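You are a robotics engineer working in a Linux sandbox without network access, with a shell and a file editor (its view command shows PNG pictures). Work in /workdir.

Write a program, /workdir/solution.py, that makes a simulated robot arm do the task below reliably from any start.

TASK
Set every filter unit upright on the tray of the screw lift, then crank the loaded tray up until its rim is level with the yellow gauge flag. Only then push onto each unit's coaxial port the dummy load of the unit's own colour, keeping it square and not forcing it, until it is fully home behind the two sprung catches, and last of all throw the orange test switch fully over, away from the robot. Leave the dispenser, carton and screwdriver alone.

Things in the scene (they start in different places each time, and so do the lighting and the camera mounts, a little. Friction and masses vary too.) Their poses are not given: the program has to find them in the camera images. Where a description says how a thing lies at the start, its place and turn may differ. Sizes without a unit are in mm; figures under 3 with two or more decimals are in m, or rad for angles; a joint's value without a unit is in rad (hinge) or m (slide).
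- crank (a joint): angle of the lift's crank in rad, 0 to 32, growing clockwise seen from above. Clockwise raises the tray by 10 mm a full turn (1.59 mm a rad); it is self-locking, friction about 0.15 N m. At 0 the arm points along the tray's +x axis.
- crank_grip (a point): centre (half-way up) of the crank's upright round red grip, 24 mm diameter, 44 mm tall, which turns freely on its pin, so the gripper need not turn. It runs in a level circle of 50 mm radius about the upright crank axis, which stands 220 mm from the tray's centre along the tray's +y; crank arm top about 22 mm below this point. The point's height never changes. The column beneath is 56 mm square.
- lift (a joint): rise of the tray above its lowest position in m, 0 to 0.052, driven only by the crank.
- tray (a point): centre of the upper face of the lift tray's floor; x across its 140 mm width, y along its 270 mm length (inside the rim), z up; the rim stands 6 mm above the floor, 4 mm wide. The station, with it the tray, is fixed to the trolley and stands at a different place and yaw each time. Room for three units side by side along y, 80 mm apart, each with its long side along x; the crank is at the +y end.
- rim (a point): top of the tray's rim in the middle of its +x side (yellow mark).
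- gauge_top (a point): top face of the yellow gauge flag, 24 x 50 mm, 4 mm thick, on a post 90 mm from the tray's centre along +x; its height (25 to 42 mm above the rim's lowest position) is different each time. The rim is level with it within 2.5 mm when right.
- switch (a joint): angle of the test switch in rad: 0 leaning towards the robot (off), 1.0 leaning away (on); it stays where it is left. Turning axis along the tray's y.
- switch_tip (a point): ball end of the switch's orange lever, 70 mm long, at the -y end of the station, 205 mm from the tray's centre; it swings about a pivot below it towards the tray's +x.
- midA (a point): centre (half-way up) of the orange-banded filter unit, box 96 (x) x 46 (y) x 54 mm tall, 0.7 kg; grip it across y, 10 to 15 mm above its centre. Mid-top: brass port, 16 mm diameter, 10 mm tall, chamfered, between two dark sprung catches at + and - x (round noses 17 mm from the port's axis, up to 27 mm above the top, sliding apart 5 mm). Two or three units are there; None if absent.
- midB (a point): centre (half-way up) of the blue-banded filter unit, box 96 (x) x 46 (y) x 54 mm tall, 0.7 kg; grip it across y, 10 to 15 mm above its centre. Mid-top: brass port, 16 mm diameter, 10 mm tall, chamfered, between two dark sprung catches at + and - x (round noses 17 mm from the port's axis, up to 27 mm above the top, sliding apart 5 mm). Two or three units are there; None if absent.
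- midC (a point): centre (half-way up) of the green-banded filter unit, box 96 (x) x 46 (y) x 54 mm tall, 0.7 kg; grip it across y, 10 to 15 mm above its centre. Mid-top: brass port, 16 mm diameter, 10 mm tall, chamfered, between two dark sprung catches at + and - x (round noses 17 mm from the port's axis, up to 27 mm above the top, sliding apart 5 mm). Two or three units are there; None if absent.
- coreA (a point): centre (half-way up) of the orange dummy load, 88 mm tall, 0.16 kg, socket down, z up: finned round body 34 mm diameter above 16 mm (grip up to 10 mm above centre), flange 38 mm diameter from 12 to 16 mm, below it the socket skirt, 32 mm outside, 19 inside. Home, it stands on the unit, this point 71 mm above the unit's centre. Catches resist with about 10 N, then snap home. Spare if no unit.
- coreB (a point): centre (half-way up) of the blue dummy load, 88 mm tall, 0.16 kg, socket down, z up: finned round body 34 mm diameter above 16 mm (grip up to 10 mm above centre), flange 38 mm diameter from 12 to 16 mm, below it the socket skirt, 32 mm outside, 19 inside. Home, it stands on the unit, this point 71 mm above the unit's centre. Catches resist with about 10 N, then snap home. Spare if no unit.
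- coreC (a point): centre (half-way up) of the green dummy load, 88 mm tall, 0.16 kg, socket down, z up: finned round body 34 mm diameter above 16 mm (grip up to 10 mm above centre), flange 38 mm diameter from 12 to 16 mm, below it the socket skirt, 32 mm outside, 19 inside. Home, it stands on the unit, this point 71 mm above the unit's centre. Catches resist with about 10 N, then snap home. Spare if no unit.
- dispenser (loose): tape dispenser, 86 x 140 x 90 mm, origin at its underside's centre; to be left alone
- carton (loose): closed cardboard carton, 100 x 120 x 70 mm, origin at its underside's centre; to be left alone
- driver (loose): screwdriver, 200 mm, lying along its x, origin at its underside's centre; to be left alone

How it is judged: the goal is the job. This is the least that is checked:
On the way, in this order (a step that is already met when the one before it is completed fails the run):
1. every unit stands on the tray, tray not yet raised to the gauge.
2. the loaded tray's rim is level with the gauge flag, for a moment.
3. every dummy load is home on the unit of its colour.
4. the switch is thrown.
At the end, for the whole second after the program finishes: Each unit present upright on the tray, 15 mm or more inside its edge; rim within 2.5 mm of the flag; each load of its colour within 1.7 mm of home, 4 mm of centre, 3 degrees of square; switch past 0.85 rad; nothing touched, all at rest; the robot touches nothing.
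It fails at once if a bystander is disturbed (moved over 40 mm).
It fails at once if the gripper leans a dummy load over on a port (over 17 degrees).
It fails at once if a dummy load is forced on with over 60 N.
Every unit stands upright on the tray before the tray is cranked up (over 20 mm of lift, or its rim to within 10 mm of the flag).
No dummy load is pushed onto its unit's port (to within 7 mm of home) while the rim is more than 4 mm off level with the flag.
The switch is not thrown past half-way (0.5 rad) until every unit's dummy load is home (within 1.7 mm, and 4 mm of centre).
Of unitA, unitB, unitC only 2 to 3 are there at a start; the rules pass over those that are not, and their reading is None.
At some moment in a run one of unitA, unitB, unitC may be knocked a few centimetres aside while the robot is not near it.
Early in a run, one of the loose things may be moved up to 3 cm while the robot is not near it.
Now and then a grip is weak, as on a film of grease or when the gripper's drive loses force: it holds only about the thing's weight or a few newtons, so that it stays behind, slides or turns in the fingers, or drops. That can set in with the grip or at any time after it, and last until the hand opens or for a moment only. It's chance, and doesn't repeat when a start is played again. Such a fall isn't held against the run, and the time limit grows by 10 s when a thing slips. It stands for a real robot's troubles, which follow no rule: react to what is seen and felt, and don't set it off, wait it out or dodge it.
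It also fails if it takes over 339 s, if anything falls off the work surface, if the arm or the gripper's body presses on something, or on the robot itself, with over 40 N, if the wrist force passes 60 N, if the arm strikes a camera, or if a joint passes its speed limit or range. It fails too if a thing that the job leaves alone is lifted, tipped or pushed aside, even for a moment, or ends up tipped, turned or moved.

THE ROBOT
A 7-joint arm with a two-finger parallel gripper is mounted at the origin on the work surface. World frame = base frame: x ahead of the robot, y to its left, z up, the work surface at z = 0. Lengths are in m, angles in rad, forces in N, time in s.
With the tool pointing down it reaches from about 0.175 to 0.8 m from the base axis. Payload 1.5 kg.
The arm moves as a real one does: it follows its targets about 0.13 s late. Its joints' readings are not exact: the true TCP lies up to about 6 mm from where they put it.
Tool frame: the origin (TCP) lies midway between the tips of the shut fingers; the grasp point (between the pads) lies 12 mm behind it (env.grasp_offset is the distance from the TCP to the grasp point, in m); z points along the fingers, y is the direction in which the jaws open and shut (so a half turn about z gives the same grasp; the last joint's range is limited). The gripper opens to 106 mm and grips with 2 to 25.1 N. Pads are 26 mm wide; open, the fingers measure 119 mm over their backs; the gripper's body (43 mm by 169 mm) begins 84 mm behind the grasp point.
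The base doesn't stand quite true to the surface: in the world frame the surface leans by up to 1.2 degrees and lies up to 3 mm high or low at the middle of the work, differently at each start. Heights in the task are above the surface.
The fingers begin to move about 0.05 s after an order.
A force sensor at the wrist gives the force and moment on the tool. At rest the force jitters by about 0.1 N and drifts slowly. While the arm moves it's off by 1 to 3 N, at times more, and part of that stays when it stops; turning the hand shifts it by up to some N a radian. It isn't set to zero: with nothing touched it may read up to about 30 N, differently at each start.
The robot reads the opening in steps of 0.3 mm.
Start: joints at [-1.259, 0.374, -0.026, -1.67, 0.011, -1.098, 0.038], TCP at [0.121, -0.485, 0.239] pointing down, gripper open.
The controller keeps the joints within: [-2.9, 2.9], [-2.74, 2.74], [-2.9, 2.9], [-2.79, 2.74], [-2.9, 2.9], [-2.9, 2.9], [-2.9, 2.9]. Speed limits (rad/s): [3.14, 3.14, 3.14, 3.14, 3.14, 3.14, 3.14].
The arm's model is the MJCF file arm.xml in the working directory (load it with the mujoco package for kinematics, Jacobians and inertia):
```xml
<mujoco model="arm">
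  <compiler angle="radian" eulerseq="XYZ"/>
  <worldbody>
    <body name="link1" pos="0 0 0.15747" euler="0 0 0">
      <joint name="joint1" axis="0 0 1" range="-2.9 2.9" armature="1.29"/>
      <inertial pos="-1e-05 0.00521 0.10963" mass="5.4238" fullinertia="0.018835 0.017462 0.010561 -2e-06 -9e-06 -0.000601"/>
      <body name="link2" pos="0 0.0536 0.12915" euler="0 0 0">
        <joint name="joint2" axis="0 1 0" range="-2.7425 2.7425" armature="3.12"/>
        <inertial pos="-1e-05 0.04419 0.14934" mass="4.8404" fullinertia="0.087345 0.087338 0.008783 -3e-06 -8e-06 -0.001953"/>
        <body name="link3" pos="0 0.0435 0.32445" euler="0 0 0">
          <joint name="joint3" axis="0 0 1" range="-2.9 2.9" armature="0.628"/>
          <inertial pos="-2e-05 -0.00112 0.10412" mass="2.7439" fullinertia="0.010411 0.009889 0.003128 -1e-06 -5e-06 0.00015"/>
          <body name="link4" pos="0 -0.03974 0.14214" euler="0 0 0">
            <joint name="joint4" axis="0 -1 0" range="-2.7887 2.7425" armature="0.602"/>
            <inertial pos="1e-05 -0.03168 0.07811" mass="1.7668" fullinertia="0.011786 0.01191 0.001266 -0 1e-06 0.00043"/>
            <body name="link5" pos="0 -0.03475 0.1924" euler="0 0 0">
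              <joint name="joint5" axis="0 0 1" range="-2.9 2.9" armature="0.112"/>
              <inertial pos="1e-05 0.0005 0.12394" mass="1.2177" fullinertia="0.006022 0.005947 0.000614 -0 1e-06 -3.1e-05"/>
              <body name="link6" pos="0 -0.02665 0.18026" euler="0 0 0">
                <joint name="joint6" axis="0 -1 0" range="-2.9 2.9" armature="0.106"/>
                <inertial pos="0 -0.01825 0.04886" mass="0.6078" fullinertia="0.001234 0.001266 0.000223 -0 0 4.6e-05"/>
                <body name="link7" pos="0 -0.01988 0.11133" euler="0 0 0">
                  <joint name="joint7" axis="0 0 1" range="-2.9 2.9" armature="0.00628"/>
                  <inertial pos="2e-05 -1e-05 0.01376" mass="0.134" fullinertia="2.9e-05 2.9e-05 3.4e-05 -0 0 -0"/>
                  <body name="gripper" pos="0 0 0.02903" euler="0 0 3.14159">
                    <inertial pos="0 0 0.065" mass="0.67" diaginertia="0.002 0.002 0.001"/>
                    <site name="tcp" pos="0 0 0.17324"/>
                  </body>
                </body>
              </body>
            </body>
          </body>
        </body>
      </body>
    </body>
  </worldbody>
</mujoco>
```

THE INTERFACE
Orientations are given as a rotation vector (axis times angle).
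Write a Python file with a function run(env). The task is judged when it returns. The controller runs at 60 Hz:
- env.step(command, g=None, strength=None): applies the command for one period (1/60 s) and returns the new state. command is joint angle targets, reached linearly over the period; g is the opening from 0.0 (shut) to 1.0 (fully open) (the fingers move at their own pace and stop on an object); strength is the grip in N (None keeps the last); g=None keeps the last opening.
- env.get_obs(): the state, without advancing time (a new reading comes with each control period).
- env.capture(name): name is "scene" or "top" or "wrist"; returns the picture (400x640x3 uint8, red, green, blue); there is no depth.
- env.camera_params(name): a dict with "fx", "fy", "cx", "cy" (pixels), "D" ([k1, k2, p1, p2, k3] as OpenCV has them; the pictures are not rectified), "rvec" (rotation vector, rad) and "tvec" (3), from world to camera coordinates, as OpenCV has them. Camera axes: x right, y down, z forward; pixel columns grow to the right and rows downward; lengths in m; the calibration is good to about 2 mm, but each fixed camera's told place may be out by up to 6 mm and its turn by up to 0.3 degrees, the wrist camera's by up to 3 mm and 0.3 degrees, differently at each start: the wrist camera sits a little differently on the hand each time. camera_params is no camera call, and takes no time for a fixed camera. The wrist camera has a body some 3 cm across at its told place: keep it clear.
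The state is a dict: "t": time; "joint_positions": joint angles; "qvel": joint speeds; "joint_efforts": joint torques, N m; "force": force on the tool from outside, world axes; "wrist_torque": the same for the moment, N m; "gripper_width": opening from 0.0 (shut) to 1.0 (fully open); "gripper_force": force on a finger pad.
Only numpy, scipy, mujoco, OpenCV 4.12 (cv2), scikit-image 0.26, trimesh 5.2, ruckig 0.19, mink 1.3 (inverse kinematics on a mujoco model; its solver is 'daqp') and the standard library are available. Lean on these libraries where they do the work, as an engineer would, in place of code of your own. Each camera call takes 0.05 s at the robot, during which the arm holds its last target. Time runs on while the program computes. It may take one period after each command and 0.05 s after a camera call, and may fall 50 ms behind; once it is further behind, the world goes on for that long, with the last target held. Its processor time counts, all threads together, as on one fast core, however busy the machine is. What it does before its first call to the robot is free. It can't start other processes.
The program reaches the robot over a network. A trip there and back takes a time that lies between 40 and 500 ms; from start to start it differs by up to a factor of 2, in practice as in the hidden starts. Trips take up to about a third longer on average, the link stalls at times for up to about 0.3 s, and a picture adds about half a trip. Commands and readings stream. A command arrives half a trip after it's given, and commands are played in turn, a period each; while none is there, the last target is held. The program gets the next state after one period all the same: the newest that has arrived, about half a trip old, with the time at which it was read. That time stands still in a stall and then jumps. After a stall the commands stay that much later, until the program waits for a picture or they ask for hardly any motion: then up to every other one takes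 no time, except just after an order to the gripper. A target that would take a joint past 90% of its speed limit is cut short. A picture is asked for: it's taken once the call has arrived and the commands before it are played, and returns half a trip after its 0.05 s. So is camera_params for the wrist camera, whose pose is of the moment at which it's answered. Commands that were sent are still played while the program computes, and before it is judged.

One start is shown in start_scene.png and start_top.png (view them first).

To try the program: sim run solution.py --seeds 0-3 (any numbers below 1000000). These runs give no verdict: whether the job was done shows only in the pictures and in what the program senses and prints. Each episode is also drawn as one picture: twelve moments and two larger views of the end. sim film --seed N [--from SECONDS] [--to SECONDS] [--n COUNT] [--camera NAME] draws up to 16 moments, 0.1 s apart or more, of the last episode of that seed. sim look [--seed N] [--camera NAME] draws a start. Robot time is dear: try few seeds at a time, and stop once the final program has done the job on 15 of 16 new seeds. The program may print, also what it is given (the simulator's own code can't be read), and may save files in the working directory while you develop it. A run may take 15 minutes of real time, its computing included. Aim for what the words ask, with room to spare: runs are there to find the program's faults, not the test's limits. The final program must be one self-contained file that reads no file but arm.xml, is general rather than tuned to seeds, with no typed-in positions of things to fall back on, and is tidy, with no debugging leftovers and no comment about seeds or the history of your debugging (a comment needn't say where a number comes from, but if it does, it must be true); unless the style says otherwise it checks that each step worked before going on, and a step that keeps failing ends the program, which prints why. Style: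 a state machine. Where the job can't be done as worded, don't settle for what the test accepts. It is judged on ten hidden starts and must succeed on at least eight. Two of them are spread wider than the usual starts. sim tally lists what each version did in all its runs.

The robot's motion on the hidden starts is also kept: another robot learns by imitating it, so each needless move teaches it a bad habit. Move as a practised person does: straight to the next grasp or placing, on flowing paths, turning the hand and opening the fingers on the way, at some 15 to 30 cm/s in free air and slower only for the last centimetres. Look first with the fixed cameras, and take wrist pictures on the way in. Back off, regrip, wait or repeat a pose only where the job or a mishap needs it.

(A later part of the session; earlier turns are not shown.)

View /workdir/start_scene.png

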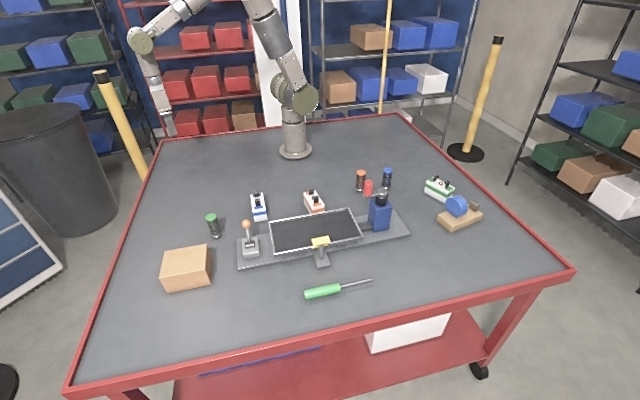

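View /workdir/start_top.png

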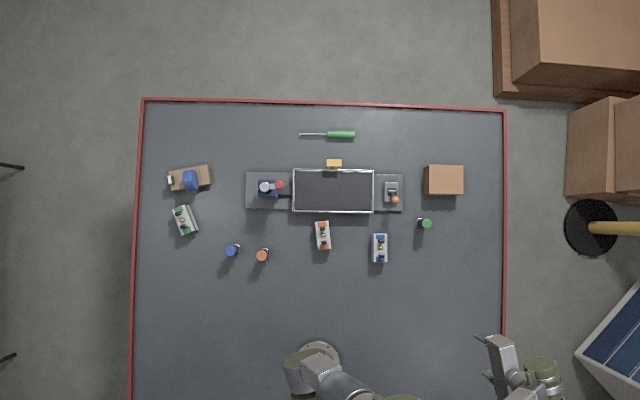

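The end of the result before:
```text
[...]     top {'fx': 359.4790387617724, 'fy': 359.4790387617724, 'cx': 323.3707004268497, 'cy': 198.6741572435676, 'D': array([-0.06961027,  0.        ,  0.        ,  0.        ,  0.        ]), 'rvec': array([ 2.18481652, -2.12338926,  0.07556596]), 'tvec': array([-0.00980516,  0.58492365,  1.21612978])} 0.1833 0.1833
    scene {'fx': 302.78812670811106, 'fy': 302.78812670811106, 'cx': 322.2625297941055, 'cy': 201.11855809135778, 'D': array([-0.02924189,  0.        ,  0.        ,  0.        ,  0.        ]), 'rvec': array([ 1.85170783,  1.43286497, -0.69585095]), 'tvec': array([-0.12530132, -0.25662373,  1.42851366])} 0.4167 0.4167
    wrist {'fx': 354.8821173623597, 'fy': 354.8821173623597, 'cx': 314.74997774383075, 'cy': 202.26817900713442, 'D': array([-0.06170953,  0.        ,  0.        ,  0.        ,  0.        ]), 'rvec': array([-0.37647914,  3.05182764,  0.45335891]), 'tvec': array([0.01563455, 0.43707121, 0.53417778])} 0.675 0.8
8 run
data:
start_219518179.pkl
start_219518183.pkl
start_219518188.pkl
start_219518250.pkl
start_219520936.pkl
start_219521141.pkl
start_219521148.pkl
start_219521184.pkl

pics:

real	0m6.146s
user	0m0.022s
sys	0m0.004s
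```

```bash
cd /workdir; cat > dev/v0.py <<'E'
import pickle,glob,cv2,numpy as np,mujoco
from scipy.spatial.transform import Rotation as Ro
np.set_printoptions(precision=4,suppress=True)
m=mujoco.MjModel.from_xml_path('arm.xml');d=mujoco.MjData(m)
fs=sorted(glob.glob('data/start_*'))
T=[]
for f in fs:
    D=pickle.load(open(f,'rb'))
    d.qpos[:]=D['obs']['joint_positions'];mujoco.mj_kinematics(m,d)
    p=d.site_xpos[0];R=d.site_xmat[0].reshape(3,3)
    c=D['wrist'][1];Rc=Ro.from_rotvec(c['rvec']).as_matrix();C=-Rc.T@c['tvec']
    print(R.T@(C-p),Ro.from_matrix(R.T@Rc.T).as_rotvec())
    for n in['top','scene']:
        c=D[n][1];Rc=Ro.from_rotvec(c['rvec']).as_matrix();print('   ',n,-Rc.T@c['tvec'])
    T.append(cv2.resize(D['top'][0][80:340,120:520],None,fx=2,fy=2,interpolation=cv2.INTER_CUBIC))
print(R)
cv2.imwrite('pics/t.png',np.vstack([np.hstack(T[i:i+2]) for i in range(0,8,2)])[...,::-1])
cv2.imwrite('pics/w.png',D['wrist'][0][...,::-1])
E
python dev/v0.py
```

View /workdir/pics/t.png

View /workdir/pics/w.png

```text
[ 0.075  -0.0139 -0.1527] [-0.2191 -0.2209  1.5596]
    top [ 0.4923 -0.0286  1.2658]
    scene [ 1.282  -0.1743  0.7221]
[ 0.075  -0.0139 -0.1527] [-0.2192 -0.221   1.5596]
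    top [ 0.4813 -0.0049  1.2889]
    scene [ 1.2986 -0.1699  0.707 ]
[ 0.075  -0.014  -0.1527] [-0.2191 -0.221   1.5595]
    top [ 0.4733 -0.0112  1.2865]
    scene [ 1.2861 -0.1796  0.7195]
[ 0.075  -0.014  -0.1526] [-0.2193 -0.2211  1.5595]
    top [ 0.4957 -0.0026  1.2857]
    scene [ 1.2958 -0.1869  0.6713]
[ 0.075  -0.014  -0.1527] [-0.2192 -0.221   1.5595]
    top [ 0.5298 -0.0226  1.281 ]
    scene [ 1.2935 -0.1745  0.7057]
[ 0.075  -0.014  -0.1527] [-0.2192 -0.221   1.5595]
    top [ 0.4848 -0.014   1.2747]
    scene [ 1.2883 -0.1906  0.7031]
[ 0.075  -0.014  -0.1527] [-0.2192 -0.221   1.5595]
    top [ 0.4906 -0.0125  1.2919]
    scene [ 1.3062 -0.1479  0.7031]
[ 0.075  -0.014  -0.1527] [-0.2192 -0.221   1.5595]
    top [ 0.4593 -0.034   1.2685]
    scene [ 1.2696 -0.1946  0.6874]
[[ 0.2428 -0.9701 -0.0021]
 [-0.97   -0.2428  0.0141]
 [-0.0142 -0.0014 -0.9999]]
```

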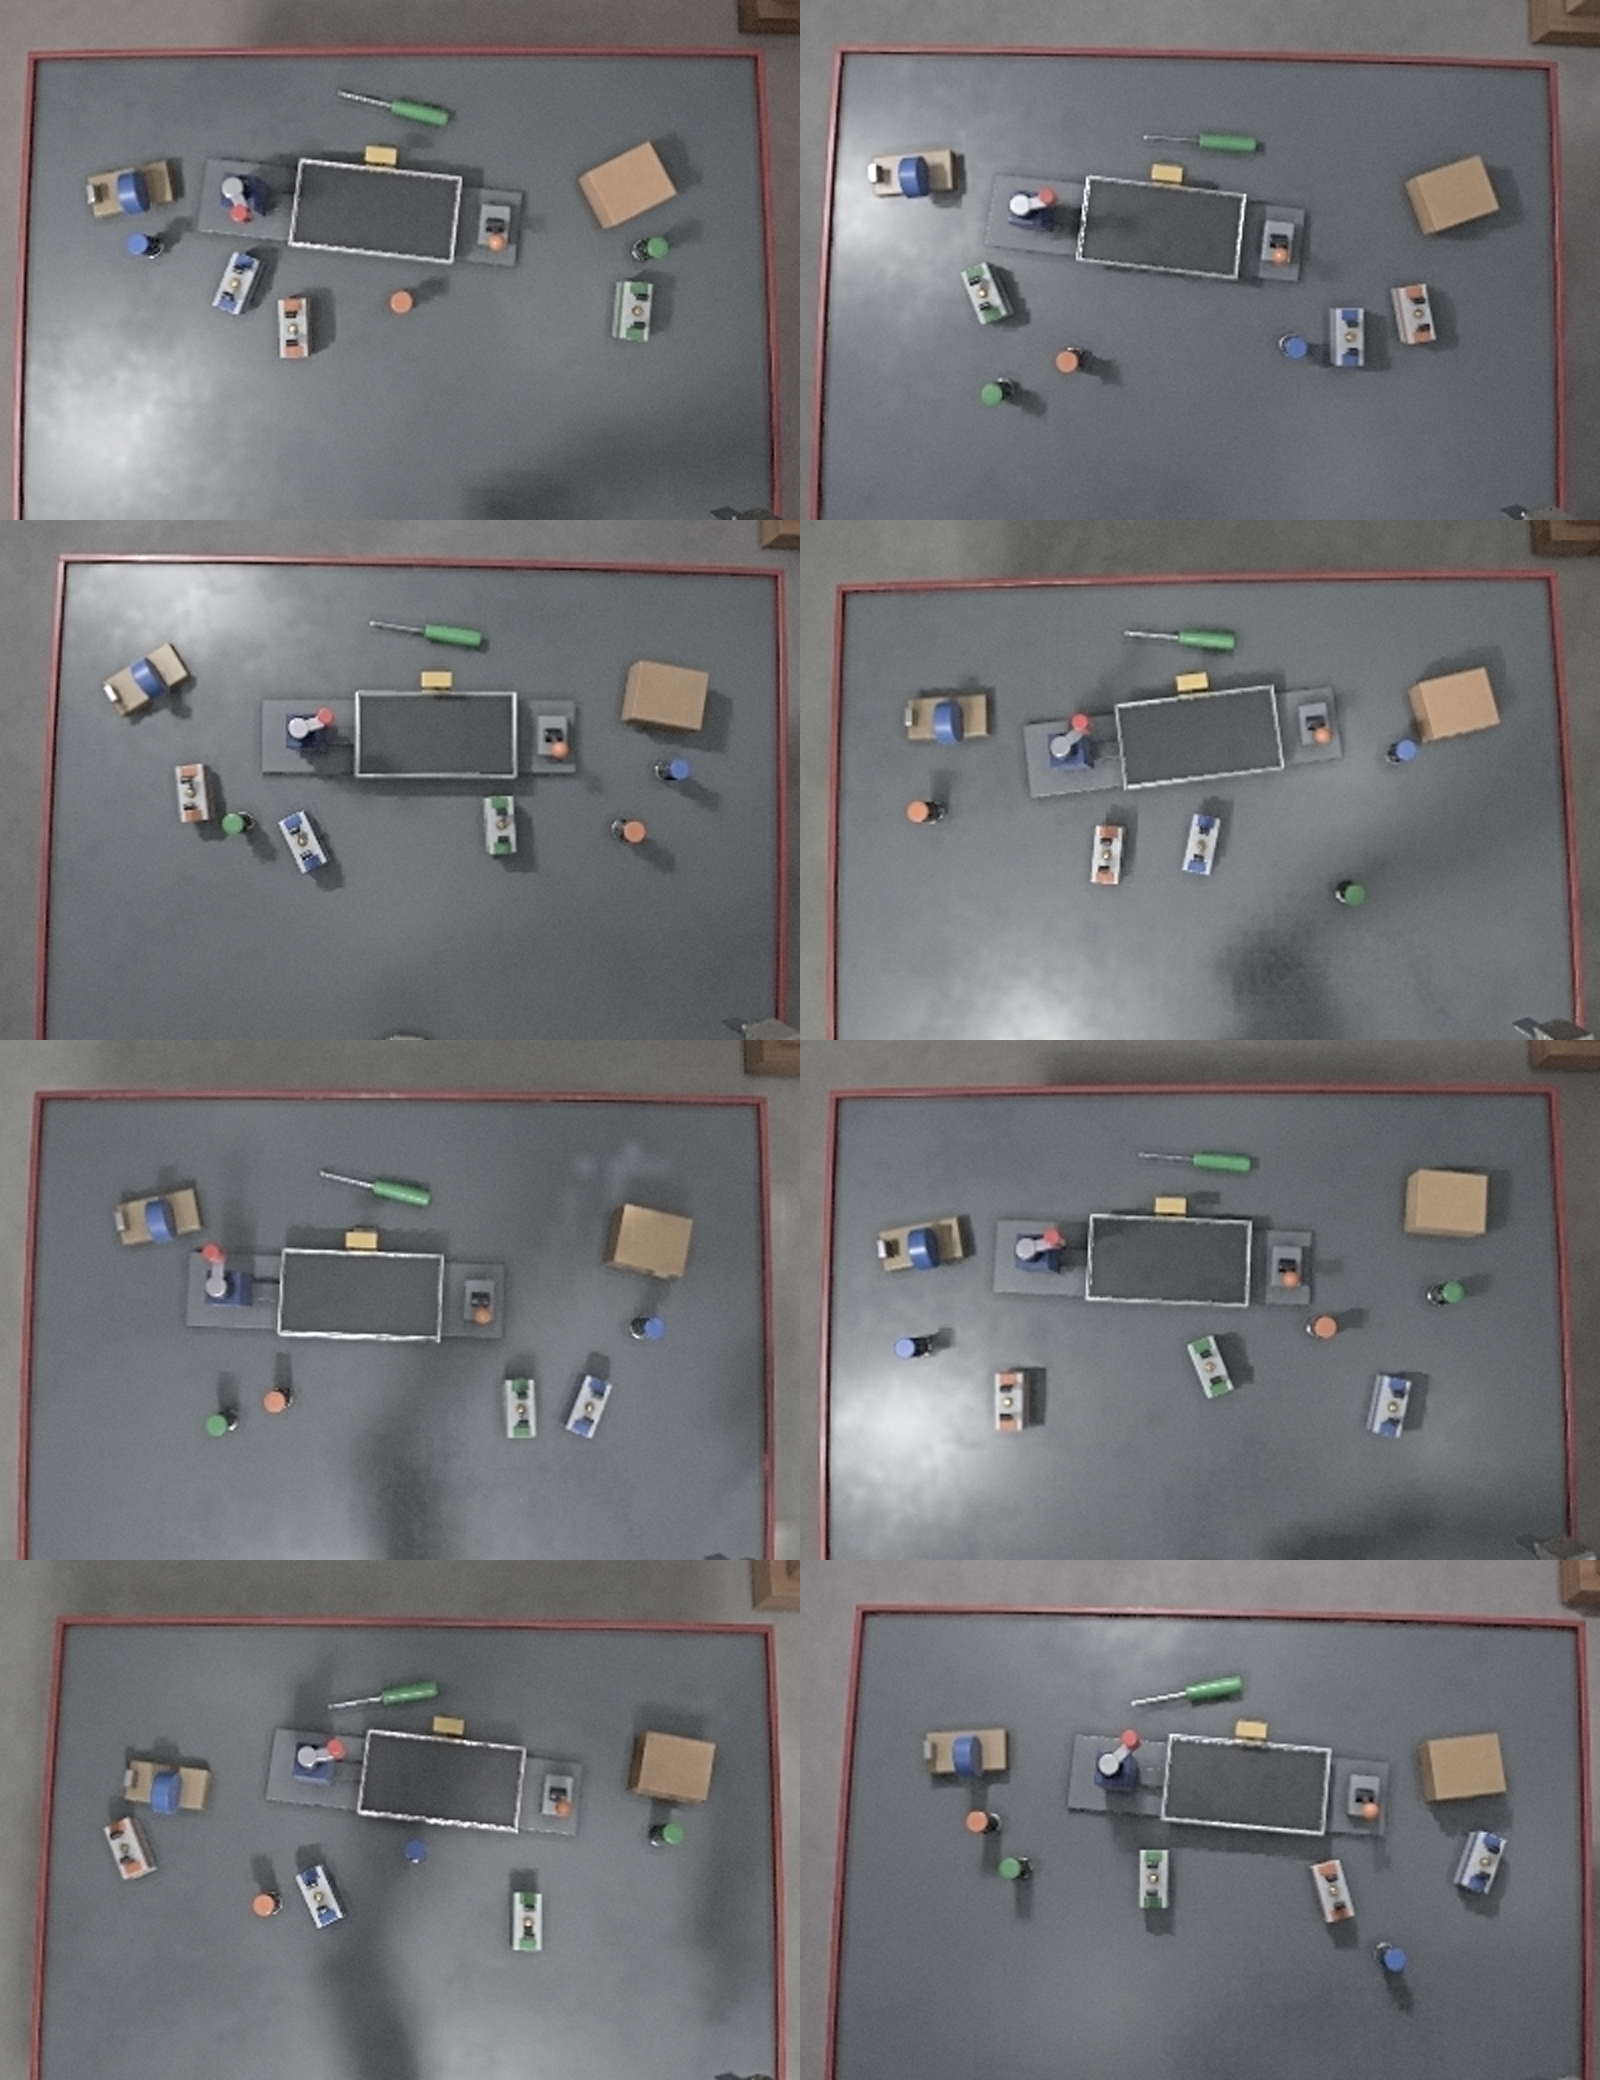

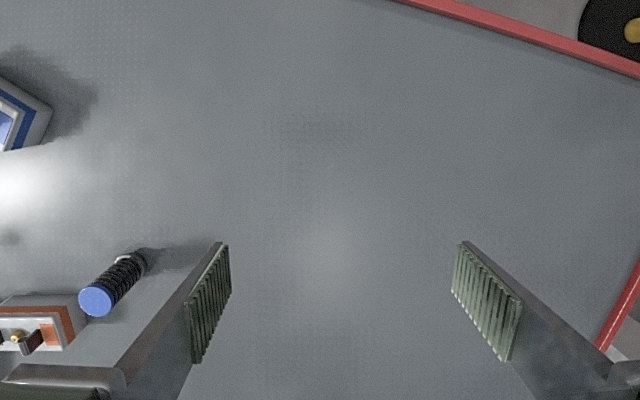

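```bash
cd /workdir; cat > dev/cap1.py <<'E'
import numpy as np, pickle, time, mujoco, mink
from scipy.spatial.transform import Rotation as Ro
m=mujoco.MjModel.from_xml_path('arm.xml')
def Rdown(yaw,tilt=0): return (Ro.from_euler('z',yaw)*Ro.from_euler('y',tilt)*Ro.from_euler('x',np.pi)).as_matrix()
def run(env):
    o=env.get_obs(); cfg=mink.Configuration(m); cfg.update(o['joint_positions'])
    ft=mink.FrameTask('tcp','site',1.,1.); pt=mink.PostureTask(m,[0,0,.05,0,0,0,0]); pt.set_target(np.zeros(7))
    log=[];pics=[]
    def ik(p,R):
        ft.set_target(mink.SE3.from_rotation_and_translation(mink.SO3.from_matrix(R),p))
        for i in range(2): cfg.integrate_inplace(mink.solve_ik(cfg,[ft,pt],1,'daqp',1e-8),1)
        return cfg.q.copy()
    S={'p':cfg.get_transform_frame_to_world('tcp','site').translation(),'a':np.array([-1.3256,0])}
    def step(q,g=None):
        o=env.step(q,g); log.append((q,o))
    def mv(p,yaw=0,tilt=0,g=None):
        p=np.array(p);a=np.array([yaw,tilt]);T=max(.8,np.linalg.norm(p-S['p'])/.18,np.abs(a-S['a']).max()/.7);n=int(T*60)
        for i in range(1,n+1):
            u=i/n;s=u**3*(10-15*u+6*u*u)
            step(ik(S['p']+s*(p-S['p']),Rdown(*(S['a']+s*(a-S['a'])))),g)
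        S['p']=p;S['a']=a
        for i in range(40): step(cfg.q.copy(),g)
        im=env.capture('wrist');o=env.get_obs();pics.append((im,env.camera_params('wrist'),o))
    fx={n:(env.capture(n),env.camera_params(n)) for n in['top','scene']}
    mv([.35,-.2,.22]);mv([.38,0,.2]);mv([.38,.2,.2]);mv([.38,.2,.12]);mv([.38,0,.12]);mv([.38,-.2,.12])
    mv([.55,-.2,.2],g=.5);mv([.55,-.08,.12],g=0);mv([.55,0,.12],g=1);mv([.55,.08,.2]);mv([.55,.22,.26]);mv([.55,.0,.26],1.57);mv([.55,.05,.22],-1.57)
    mv([.5,0,.2],0,-.7);mv([.36,0,.14],0,-.7);mv([.45,0,.2],0,.5)
    pickle.dump((fx,pics,log),open('data/ex_%d.pkl'%(time.time()*1000%1e9),'wb'))
E
time sim run dev/cap1.py --seeds 0; ls data pics
```

```text
seed 0: ran (39.53 s, 0.05 s of it while the program computed)
  peaks (forces smoothed over 0.04 s; joint_speed as a share of its limit): {'wrist_N': 3.94, 'joint_speed': 0.9}
seed 0 drawn, picture: /workdir/pics/film_9_0.png
1 run
data:
ex_219613691.pkl
start_219518179.pkl
start_219518183.pkl
start_219518188.pkl
start_219518250.pkl
start_219520936.pkl
start_219521141.pkl
start_219521148.pkl
start_219521184.pkl

pics:
film_9_0.png
t.png
w.png

real	0m32.499s
user	0m0.020s
sys	0m0.015s
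```

```bash
cd /workdir; cat > dev/v1.py <<'E'
import pickle,glob,cv2,numpy as np,mujoco
np.set_printoptions(precision=2,suppress=True,linewidth=200)
fx,pics,log=pickle.load(open(glob.glob('data/ex_*')[0],'rb'))
T=[p[0] for p in pics]
cv2.imwrite('pics/a.png',np.vstack([np.hstack(T[i:i+3]) for i in range(0,9,3)])[...,::-1])
T.append(fx['scene'][0]);T.append(fx['top'][0])
cv2.imwrite('pics/b.png',np.vstack([np.hstack(T[i:i+3]) for i in range(9,18,3)])[...,::-1])
m=mujoco.MjModel.from_xml_path('arm.xml');d=mujoco.MjData(m)
def fk(q): d.qpos[:]=q;mujoco.mj_kinematics(m,d);return d.site_xpos[0].copy()
t=np.array([o['t'] for q,o in log]);Q=np.array([q for q,o in log]);A=np.array([o['joint_positions'] for q,o in log])
for im,c,o in pics:
    i=np.searchsorted(t,o['t'])-1
    print(1e3*(o['joint_positions']-Q[i]),1e3*(fk(o['joint_positions'])-fk(Q[i])),o['force'],o['gripper_width'])
for i in range(0,420,6): print(i,round(t[i],3),1e3*(A[i]-Q[i]),1e3*(fk(A[i])-fk(Q[i])),log[i][1]['force'])
E
python dev/v1.py
```

View /workdir/pics/a.png

View /workdir/pics/b.png

```text
[-0.05 -0.01  0.04 -0.02 -0.04 -0.02 -0.01] [-0.02 -0.01 -0.  ] [ -3.19   7.94 -22.36] 1.0003774297037176
[-0.16 -0.02 -0.29 -0.05 -0.12  0.06  0.01] [-0.03 -0.2   0.  ] [ -3.45   7.9  -22.11] 1.0003774297037176
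[-0.14 -0.18  0.06 -0.03 -0.1   0.01  0.04] [ 0.04 -0.04  0.07] [ -3.35   8.16 -21.85] 1.0003774297037176
[ 0.06 -0.15 -0.    0.07 -0.03 -0.01  0.04] [0.05 0.05 0.08] [ -3.13   7.76 -21.81] 1.0003774297037176
[ 0.15 -0.19 -0.03 -0.12  0.07 -0.05 -0.02] [-0.06  0.05  0.05] [ -3.08   8.02 -21.97] 1.0003774297037176
[ 0.15 -0.04  0.13 -0.08  0.15  0.02 -0.04] [ 0.04  0.15 -0.01] [ -3.24   8.18 -21.6 ] 1.0003774297037176
[-0.02  0.29  0.07 -0.06  0.06 -0.01 -0.01] [-0.03  0.06 -0.2 ] [ -3.36   7.59 -21.93] 0.5001887148518588
[-0.25 -0.06  0.01  0.08 -0.12 -0.    0.04] [ 0.03 -0.17  0.06] [ -3.15   8.13 -21.71] 0.0058501604076240795
[-0.17 -0.   -0.07 -0.01  0.29 -0.    0.07] [-0.02 -0.07 -0.01] [ -3.25   7.85 -21.78] 1.0003774297037176
[-0.33 -0.04 -0.05 -0.07 -0.09  0.03  0.03] [ 0.01 -0.24  0.01] [ -3.23   8.13 -21.56] 1.0003774297037176
[-0.62 -0.01 -0.07 -0.06  0.05 -0.05  0.05] [ 0.1  -0.38 -0.01] [ -2.95   8.21 -21.51] 1.0003774297037176
[ 0.02 -0.01 -0.13  0.02 -0.17 -0.03 -0.01] [-0.01 -0.1   0.03] [  1.35  -3.87 -21.85] 1.0003774297037176
[-0.01 -0.    0.26 -0.01 -0.    0.    0.03] [ 0.01  0.13 -0.02] [  8.88  12.6  -21.57] 1.0003774297037176
[ 0.62 -0.39 -0.3   0.13 -0.37  0.34 -0.07] [-0.01  0.21  0.13] [ -0.41   8.13 -26.87] 1.0003774297037176
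[-0.33 -0.01  0.17  5.65  0.35 -0.   -3.59] [ 3.44 -0.15  1.6 ] [ -0.22   7.83 -26.85] 1.0003774297037176
[-0.08  0.09  0.09 -1.33 -0.01 -0.01  0.92] [-0.62 -0.03 -0.27] [ -2.9    7.83 -17.76] 1.0003774297037176
0 0.317 [ 17.42  10.33 -25.21  13.66  12.75 -10.97 -11.87] [0.07 0.02 0.  ] [  6.64  12.84 -21.62]
6 0.417 [ 16.25  11.01 -25.1   14.77  12.67 -11.4  -10.52] [-0.36 -0.48  0.03] [  6.35  12.92 -21.76]
12 0.517 [ 0.79  7.97 -9.66  9.7   5.61 -7.27  2.68] [-2.32 -1.6  -0.55] [  6.71  13.34 -22.32]
18 0.617 [-14.98  11.2   -2.27  16.49   1.94  -7.73  18.18] [-6.22 -6.57 -0.07] [  6.49  12.75 -21.86]
24 0.717 [-32.76  19.76  -0.95  30.49   0.57 -12.14  35.12] [-12.58 -13.82   0.39] [  5.74  12.52 -21.9 ]
30 0.817 [-51.34  29.2   -0.6   45.64   0.27 -17.34  52.55] [-18.75 -21.68   0.89] [  4.88  12.52 -21.47]
36 0.917 [-71.15  37.46  -0.31  58.97   0.15 -21.9   68.74] [-24.63 -29.55   1.51] [  5.39  12.42 -22.95]
42 1.017 [-91.97  43.3   -0.22  68.32   0.11 -25.03  81.87] [-30.17 -36.87   2.14] [  6.05  13.01 -22.15]
48 1.117 [-113.04   45.86   -0.24   72.47    0.1   -26.27   90.49] [-35.09 -43.23   2.69] [  3.53  13.72 -21.91]
54 1.217 [-132.41   44.46   -0.24   70.84    0.15  -25.64   94.03] [-38.83 -48.13   3.18] [  4.75  13.38 -22.93]
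60 1.317 [-148.08   39.13   -0.26   63.79    0.17  -23.51   92.93] [-41.18 -51.25   3.57] [  0.99  12.71 -22.67]
66 1.417 [-157.93   30.57   -0.2    52.45    0.21  -20.33   88.34] [-41.93 -52.36   3.82] [  1.02  12.57 -23.26]
72 1.517 [-160.23   20.14    0.05   38.72    0.28  -16.63   81.6 ] [-40.98 -51.38   3.9 ] [  1.49  13.48 -22.28]
78 1.617 [-154.31    9.5     0.19   24.62    0.32  -12.89   73.75] [-38.57 -48.41   3.83] [ -0.58  12.74 -21.06]
84 1.717 [-140.48    0.32    0.35   12.13    0.36   -9.37   65.22] [-34.74 -43.59   3.61] [ -0.14  12.84 -22.09]
90 1.817 [-120.34   -6.22    0.52    2.63    0.39   -6.34   55.91] [-29.74 -37.23   3.26] [ -1.79  10.85 -22.91]
96 1.917 [-96.17 -10.     0.75  -3.29   0.45  -3.89  45.65] [-23.88 -29.76   2.93] [ -0.87   9.73 -21.56]
102 2.017 [-70.21 -12.08   0.81  -5.93   0.39  -2.    34.52] [-17.6  -21.76   2.96] [ -2.14   9.08 -21.52]
108 2.117 [-45.31 -10.63   0.78  -7.95   0.46  -1.23  23.2 ] [-12.59 -13.34   1.77] [ -3.33   8.74 -21.25]
114 2.217 [-23.82  -8.1    0.81  -6.23   0.46  -0.58  12.92] [-7.16 -6.57  1.29] [ -3.83   8.16 -21.72]
120 2.317 [-9.15 -4.42  0.76 -3.26  0.39 -0.12  5.3 ] [-2.88 -2.21  0.74] [ -3.12   8.97 -21.28]
126 2.417 [-2.51 -2.01  0.65 -1.59  0.32 -0.06  1.56] [-0.93 -0.28  0.29] [ -3.12   8.07 -22.42]
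132 2.517 [-0.96 -0.93  0.5  -0.84 -0.03 -0.05  0.35] [-0.4  -0.01  0.11] [ -3.23   7.9  -22.1 ]
138 2.617 [-0.75 -0.47  0.48 -0.49 -0.04 -0.04  0.05] [-0.23 -0.02  0.03] [ -3.13   7.95 -22.14]
144 2.717 [-0.65 -0.24  0.48 -0.27 -0.04 -0.02 -0.02] [-0.12 -0.03  0.  ] [ -3.16   8.28 -22.1 ]
150 2.817 [-0.46 -0.13  0.29 -0.15 -0.04 -0.02 -0.02] [-0.09 -0.05 -0.  ] [ -2.92   7.75 -22.18]
156 2.917 [-0.32 -0.07  0.12 -0.11 -0.04 -0.01 -0.02] [-0.08 -0.06 -0.01] [ -3.09   8.06 -22.14]
162 3.275 [-0.14  0.02  0.03  0.04 -0.04 -0.05 -0.14] [-0.02 -0.05  0.  ] [ -3.14   8.08 -22.3 ]
168 3.375 [-6.76  1.6   0.02  3.   -0.05 -1.43 -6.79] [-0.43 -2.82  0.28] [ -3.2    7.81 -22.08]
174 3.475 [-30.58   7.12  -0.28  13.42  -0.16  -6.13 -30.76] [ -1.82 -12.86   1.29] [ -3.15   7.78 -22.05]
180 3.575 [-69.77  15.7   -0.65  29.87  -0.44 -12.52 -68.55] [ -3.14 -29.31   2.95] [ -2.9    6.93 -22.  ]
186 3.675 [-113.37   19.91   -0.85   39.7    -0.43  -19.66 -111.49] [ -6.24 -45.61   4.32] [ -4.09   7.02 -21.99]
192 3.775 [-150.75   17.81   -0.79   41.9    -0.42  -23.49 -148.91] [ -7.97 -58.78   5.82] [ -3.03   6.67 -21.29]
198 3.875 [-171.99    9.77   -0.65   34.63   -0.27  -23.99 -170.65] [ -8.68 -65.41   6.68] [ -2.23   8.11 -21.44]
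204 3.975 [-170.62   -0.8    -0.44   21.66   -0.13  -21.23 -170.33] [ -8.21 -64.05   6.75] [ -3.53   7.53 -22.  ]
210 4.075 [-146.57   -8.81   -0.15    8.98    0.03  -16.35 -147.61] [ -6.76 -54.9    5.97] [ -2.39   7.38 -20.91]
216 4.175 [-105.97  -12.73    0.02    1.22    0.13  -10.86 -108.46] [ -4.52 -39.91   5.16] [ -3.16   7.18 -21.51]
222 4.275 [-59.91  -9.8    0.25  -0.9    0.22  -5.76 -63.44] [ -2.16 -22.59   3.43] [ -2.71   8.33 -21.18]
228 4.375 [-22.34  -5.12   0.3   -1.08   0.26  -2.22 -26.4 ] [-0.92 -8.34  1.61] [ -3.8    9.3  -22.03]
234 4.475 [-4.91 -2.17  0.09 -1.    0.09 -0.59 -7.9 ] [-0.54 -1.84  0.53] [ -2.79   8.94 -22.29]
240 4.575 [-1.07 -0.93 -0.23 -1.   -0.08 -0.2  -2.  ] [-0.55 -0.55  0.07] [ -3.15   8.04 -21.96]
246 4.675 [-0.81 -0.47 -0.33 -0.99 -0.11 -0.14 -0.46] [-0.57 -0.5  -0.1 ] [ -3.33   7.94 -22.07]
252 4.775 [-0.78 -0.29 -0.27 -0.4  -0.11 -0.07 -0.09] [-0.23 -0.44  0.  ] [ -3.33   7.74 -21.75]
258 4.875 [-0.81 -0.16 -0.32 -0.26 -0.12 -0.09 -0.  ] [-0.18 -0.47 -0.01] [ -3.21   7.77 -21.88]
264 4.975 [-0.62 -0.09 -0.31 -0.16 -0.13  0.06  0.01] [-0.08 -0.39 -0.  ] [ -3.2    7.78 -22.11]
270 5.333 [-0.51 -0.   -0.3  -0.03 -0.12  0.05 -0.45] [-0.02 -0.34  0.  ] [ -3.31   7.78 -21.68]
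276 5.433 [-10.75  -0.05  -0.32  -0.07  -0.11   0.07 -10.75] [-0.02 -4.24  0.01] [ -3.27   8.06 -22.04]
282 5.533 [-40.86  -0.56  -0.58  -0.85  -0.28   0.23 -40.16] [ -0.04 -15.86  -0.01] [ -3.13   7.37 -21.9 ]
288 5.633 [-84.17  -3.22  -0.84  -4.46  -0.42   1.08 -82.4 ] [ -0.05 -32.65  -0.05] [ -3.88   7.66 -21.87]
294 5.733 [-126.06   -9.86   -0.89  -13.09   -0.44    3.35 -123.89] [  0.13 -49.34  -0.02] [ -2.23   6.7  -20.55]
300 5.833 [-154.17  -20.19   -0.83  -26.6    -0.42    7.53 -152.12] [  0.62 -61.67   0.05] [ -2.56   6.46 -22.21]
306 5.933 [-160.83  -30.96   -0.59  -41.13   -0.27   11.41 -159.55] [  0.85 -66.63   0.11] [ -1.68   8.14 -20.69]
312 6.033 [-145.71  -37.35    0.14  -50.47   -0.11   14.53 -145.64] [  1.03 -62.93   0.12] [ -2.78   7.86 -21.45]
318 6.133 [-114.27  -35.95    0.88  -49.69    0.01   15.14 -115.56] [  0.96 -51.39   0.02] [ -4.11   7.93 -21.75]
324 6.233 [-74.85 -26.85   1.57 -38.23   0.12  12.6  -77.32] [  0.65 -34.56  -0.18] [ -4.33   7.86 -21.53]
330 6.333 [-36.9  -14.     2.01 -21.11   0.18   8.01 -40.15] [  0.23 -16.91  -0.43] [ -4.04   7.96 -21.03]
336 6.433 [-11.34  -4.02   2.07  -7.48   0.19   3.74 -14.52] [-0.18 -4.64 -0.59] [ -3.81   8.51 -22.12]
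342 6.533 [-2.3  -0.53  1.67 -2.13  0.02  1.3  -3.93] [-0.34 -0.49 -0.47] [ -3.56   7.8  -21.66]
348 6.633 [-0.85 -0.19  0.84 -0.84 -0.08  0.45 -0.89] [-0.17 -0.13 -0.2 ] [ -3.38   8.15 -21.77]
354 6.733 [-0.89 -0.16  0.24 -0.46 -0.1   0.2  -0.14] [ 0.02 -0.34 -0.07] [ -3.05   7.96 -21.68]
360 6.833 [-0.85 -0.19  0.17 -0.26 -0.09  0.13  0.01] [ 0.09 -0.31 -0.  ] [ -3.54   8.24 -21.73]
366 6.933 [-0.75 -0.17  0.06 -0.18 -0.1   0.05  0.04] [ 0.11 -0.31  0.02] [ -3.2    8.14 -21.73]
372 7.033 [-0.46 -0.17  0.07 -0.08 -0.08  0.06  0.04] [ 0.09 -0.17  0.05] [ -3.13   7.76 -21.95]
378 7.383 [-0.02 -0.95  0.07  1.04 -0.09 -2.12  0.04] [-0.01 -0.01  0.72] [ -3.12   7.79 -21.93]
384 7.483 [  0.02  -9.01   0.06   9.1   -0.09 -18.22   0.04] [-0.01  0.01  6.57] [ -3.13   8.22 -21.97]
390 7.583 [  0.11 -25.6   -0.13  25.74  -0.16 -49.49   0.04] [ 0.82  0.43 18.55] [ -2.77   8.04 -21.72]
396 7.683 [  0.2  -43.82  -0.15  39.45  -0.19 -79.35   0.04] [ 1.44  0.83 30.1 ] [ -4.09   8.   -21.05]
402 7.783 [  0.11 -54.88  -0.12  43.03  -0.21 -95.73   0.04] [ 0.96  0.51 35.41] [ -2.76   8.69 -21.94]
408 7.883 [  0.09 -53.82   0.02  37.98  -0.22 -90.56   0.03] [ 0.89  0.53 33.14] [ -3.05   8.53 -20.74]
414 7.983 [  0.03 -39.25   0.16  26.14  -0.23 -65.98   0.03] [ 0.54  0.36 23.51] [ -4.18   7.58 -22.17]
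```

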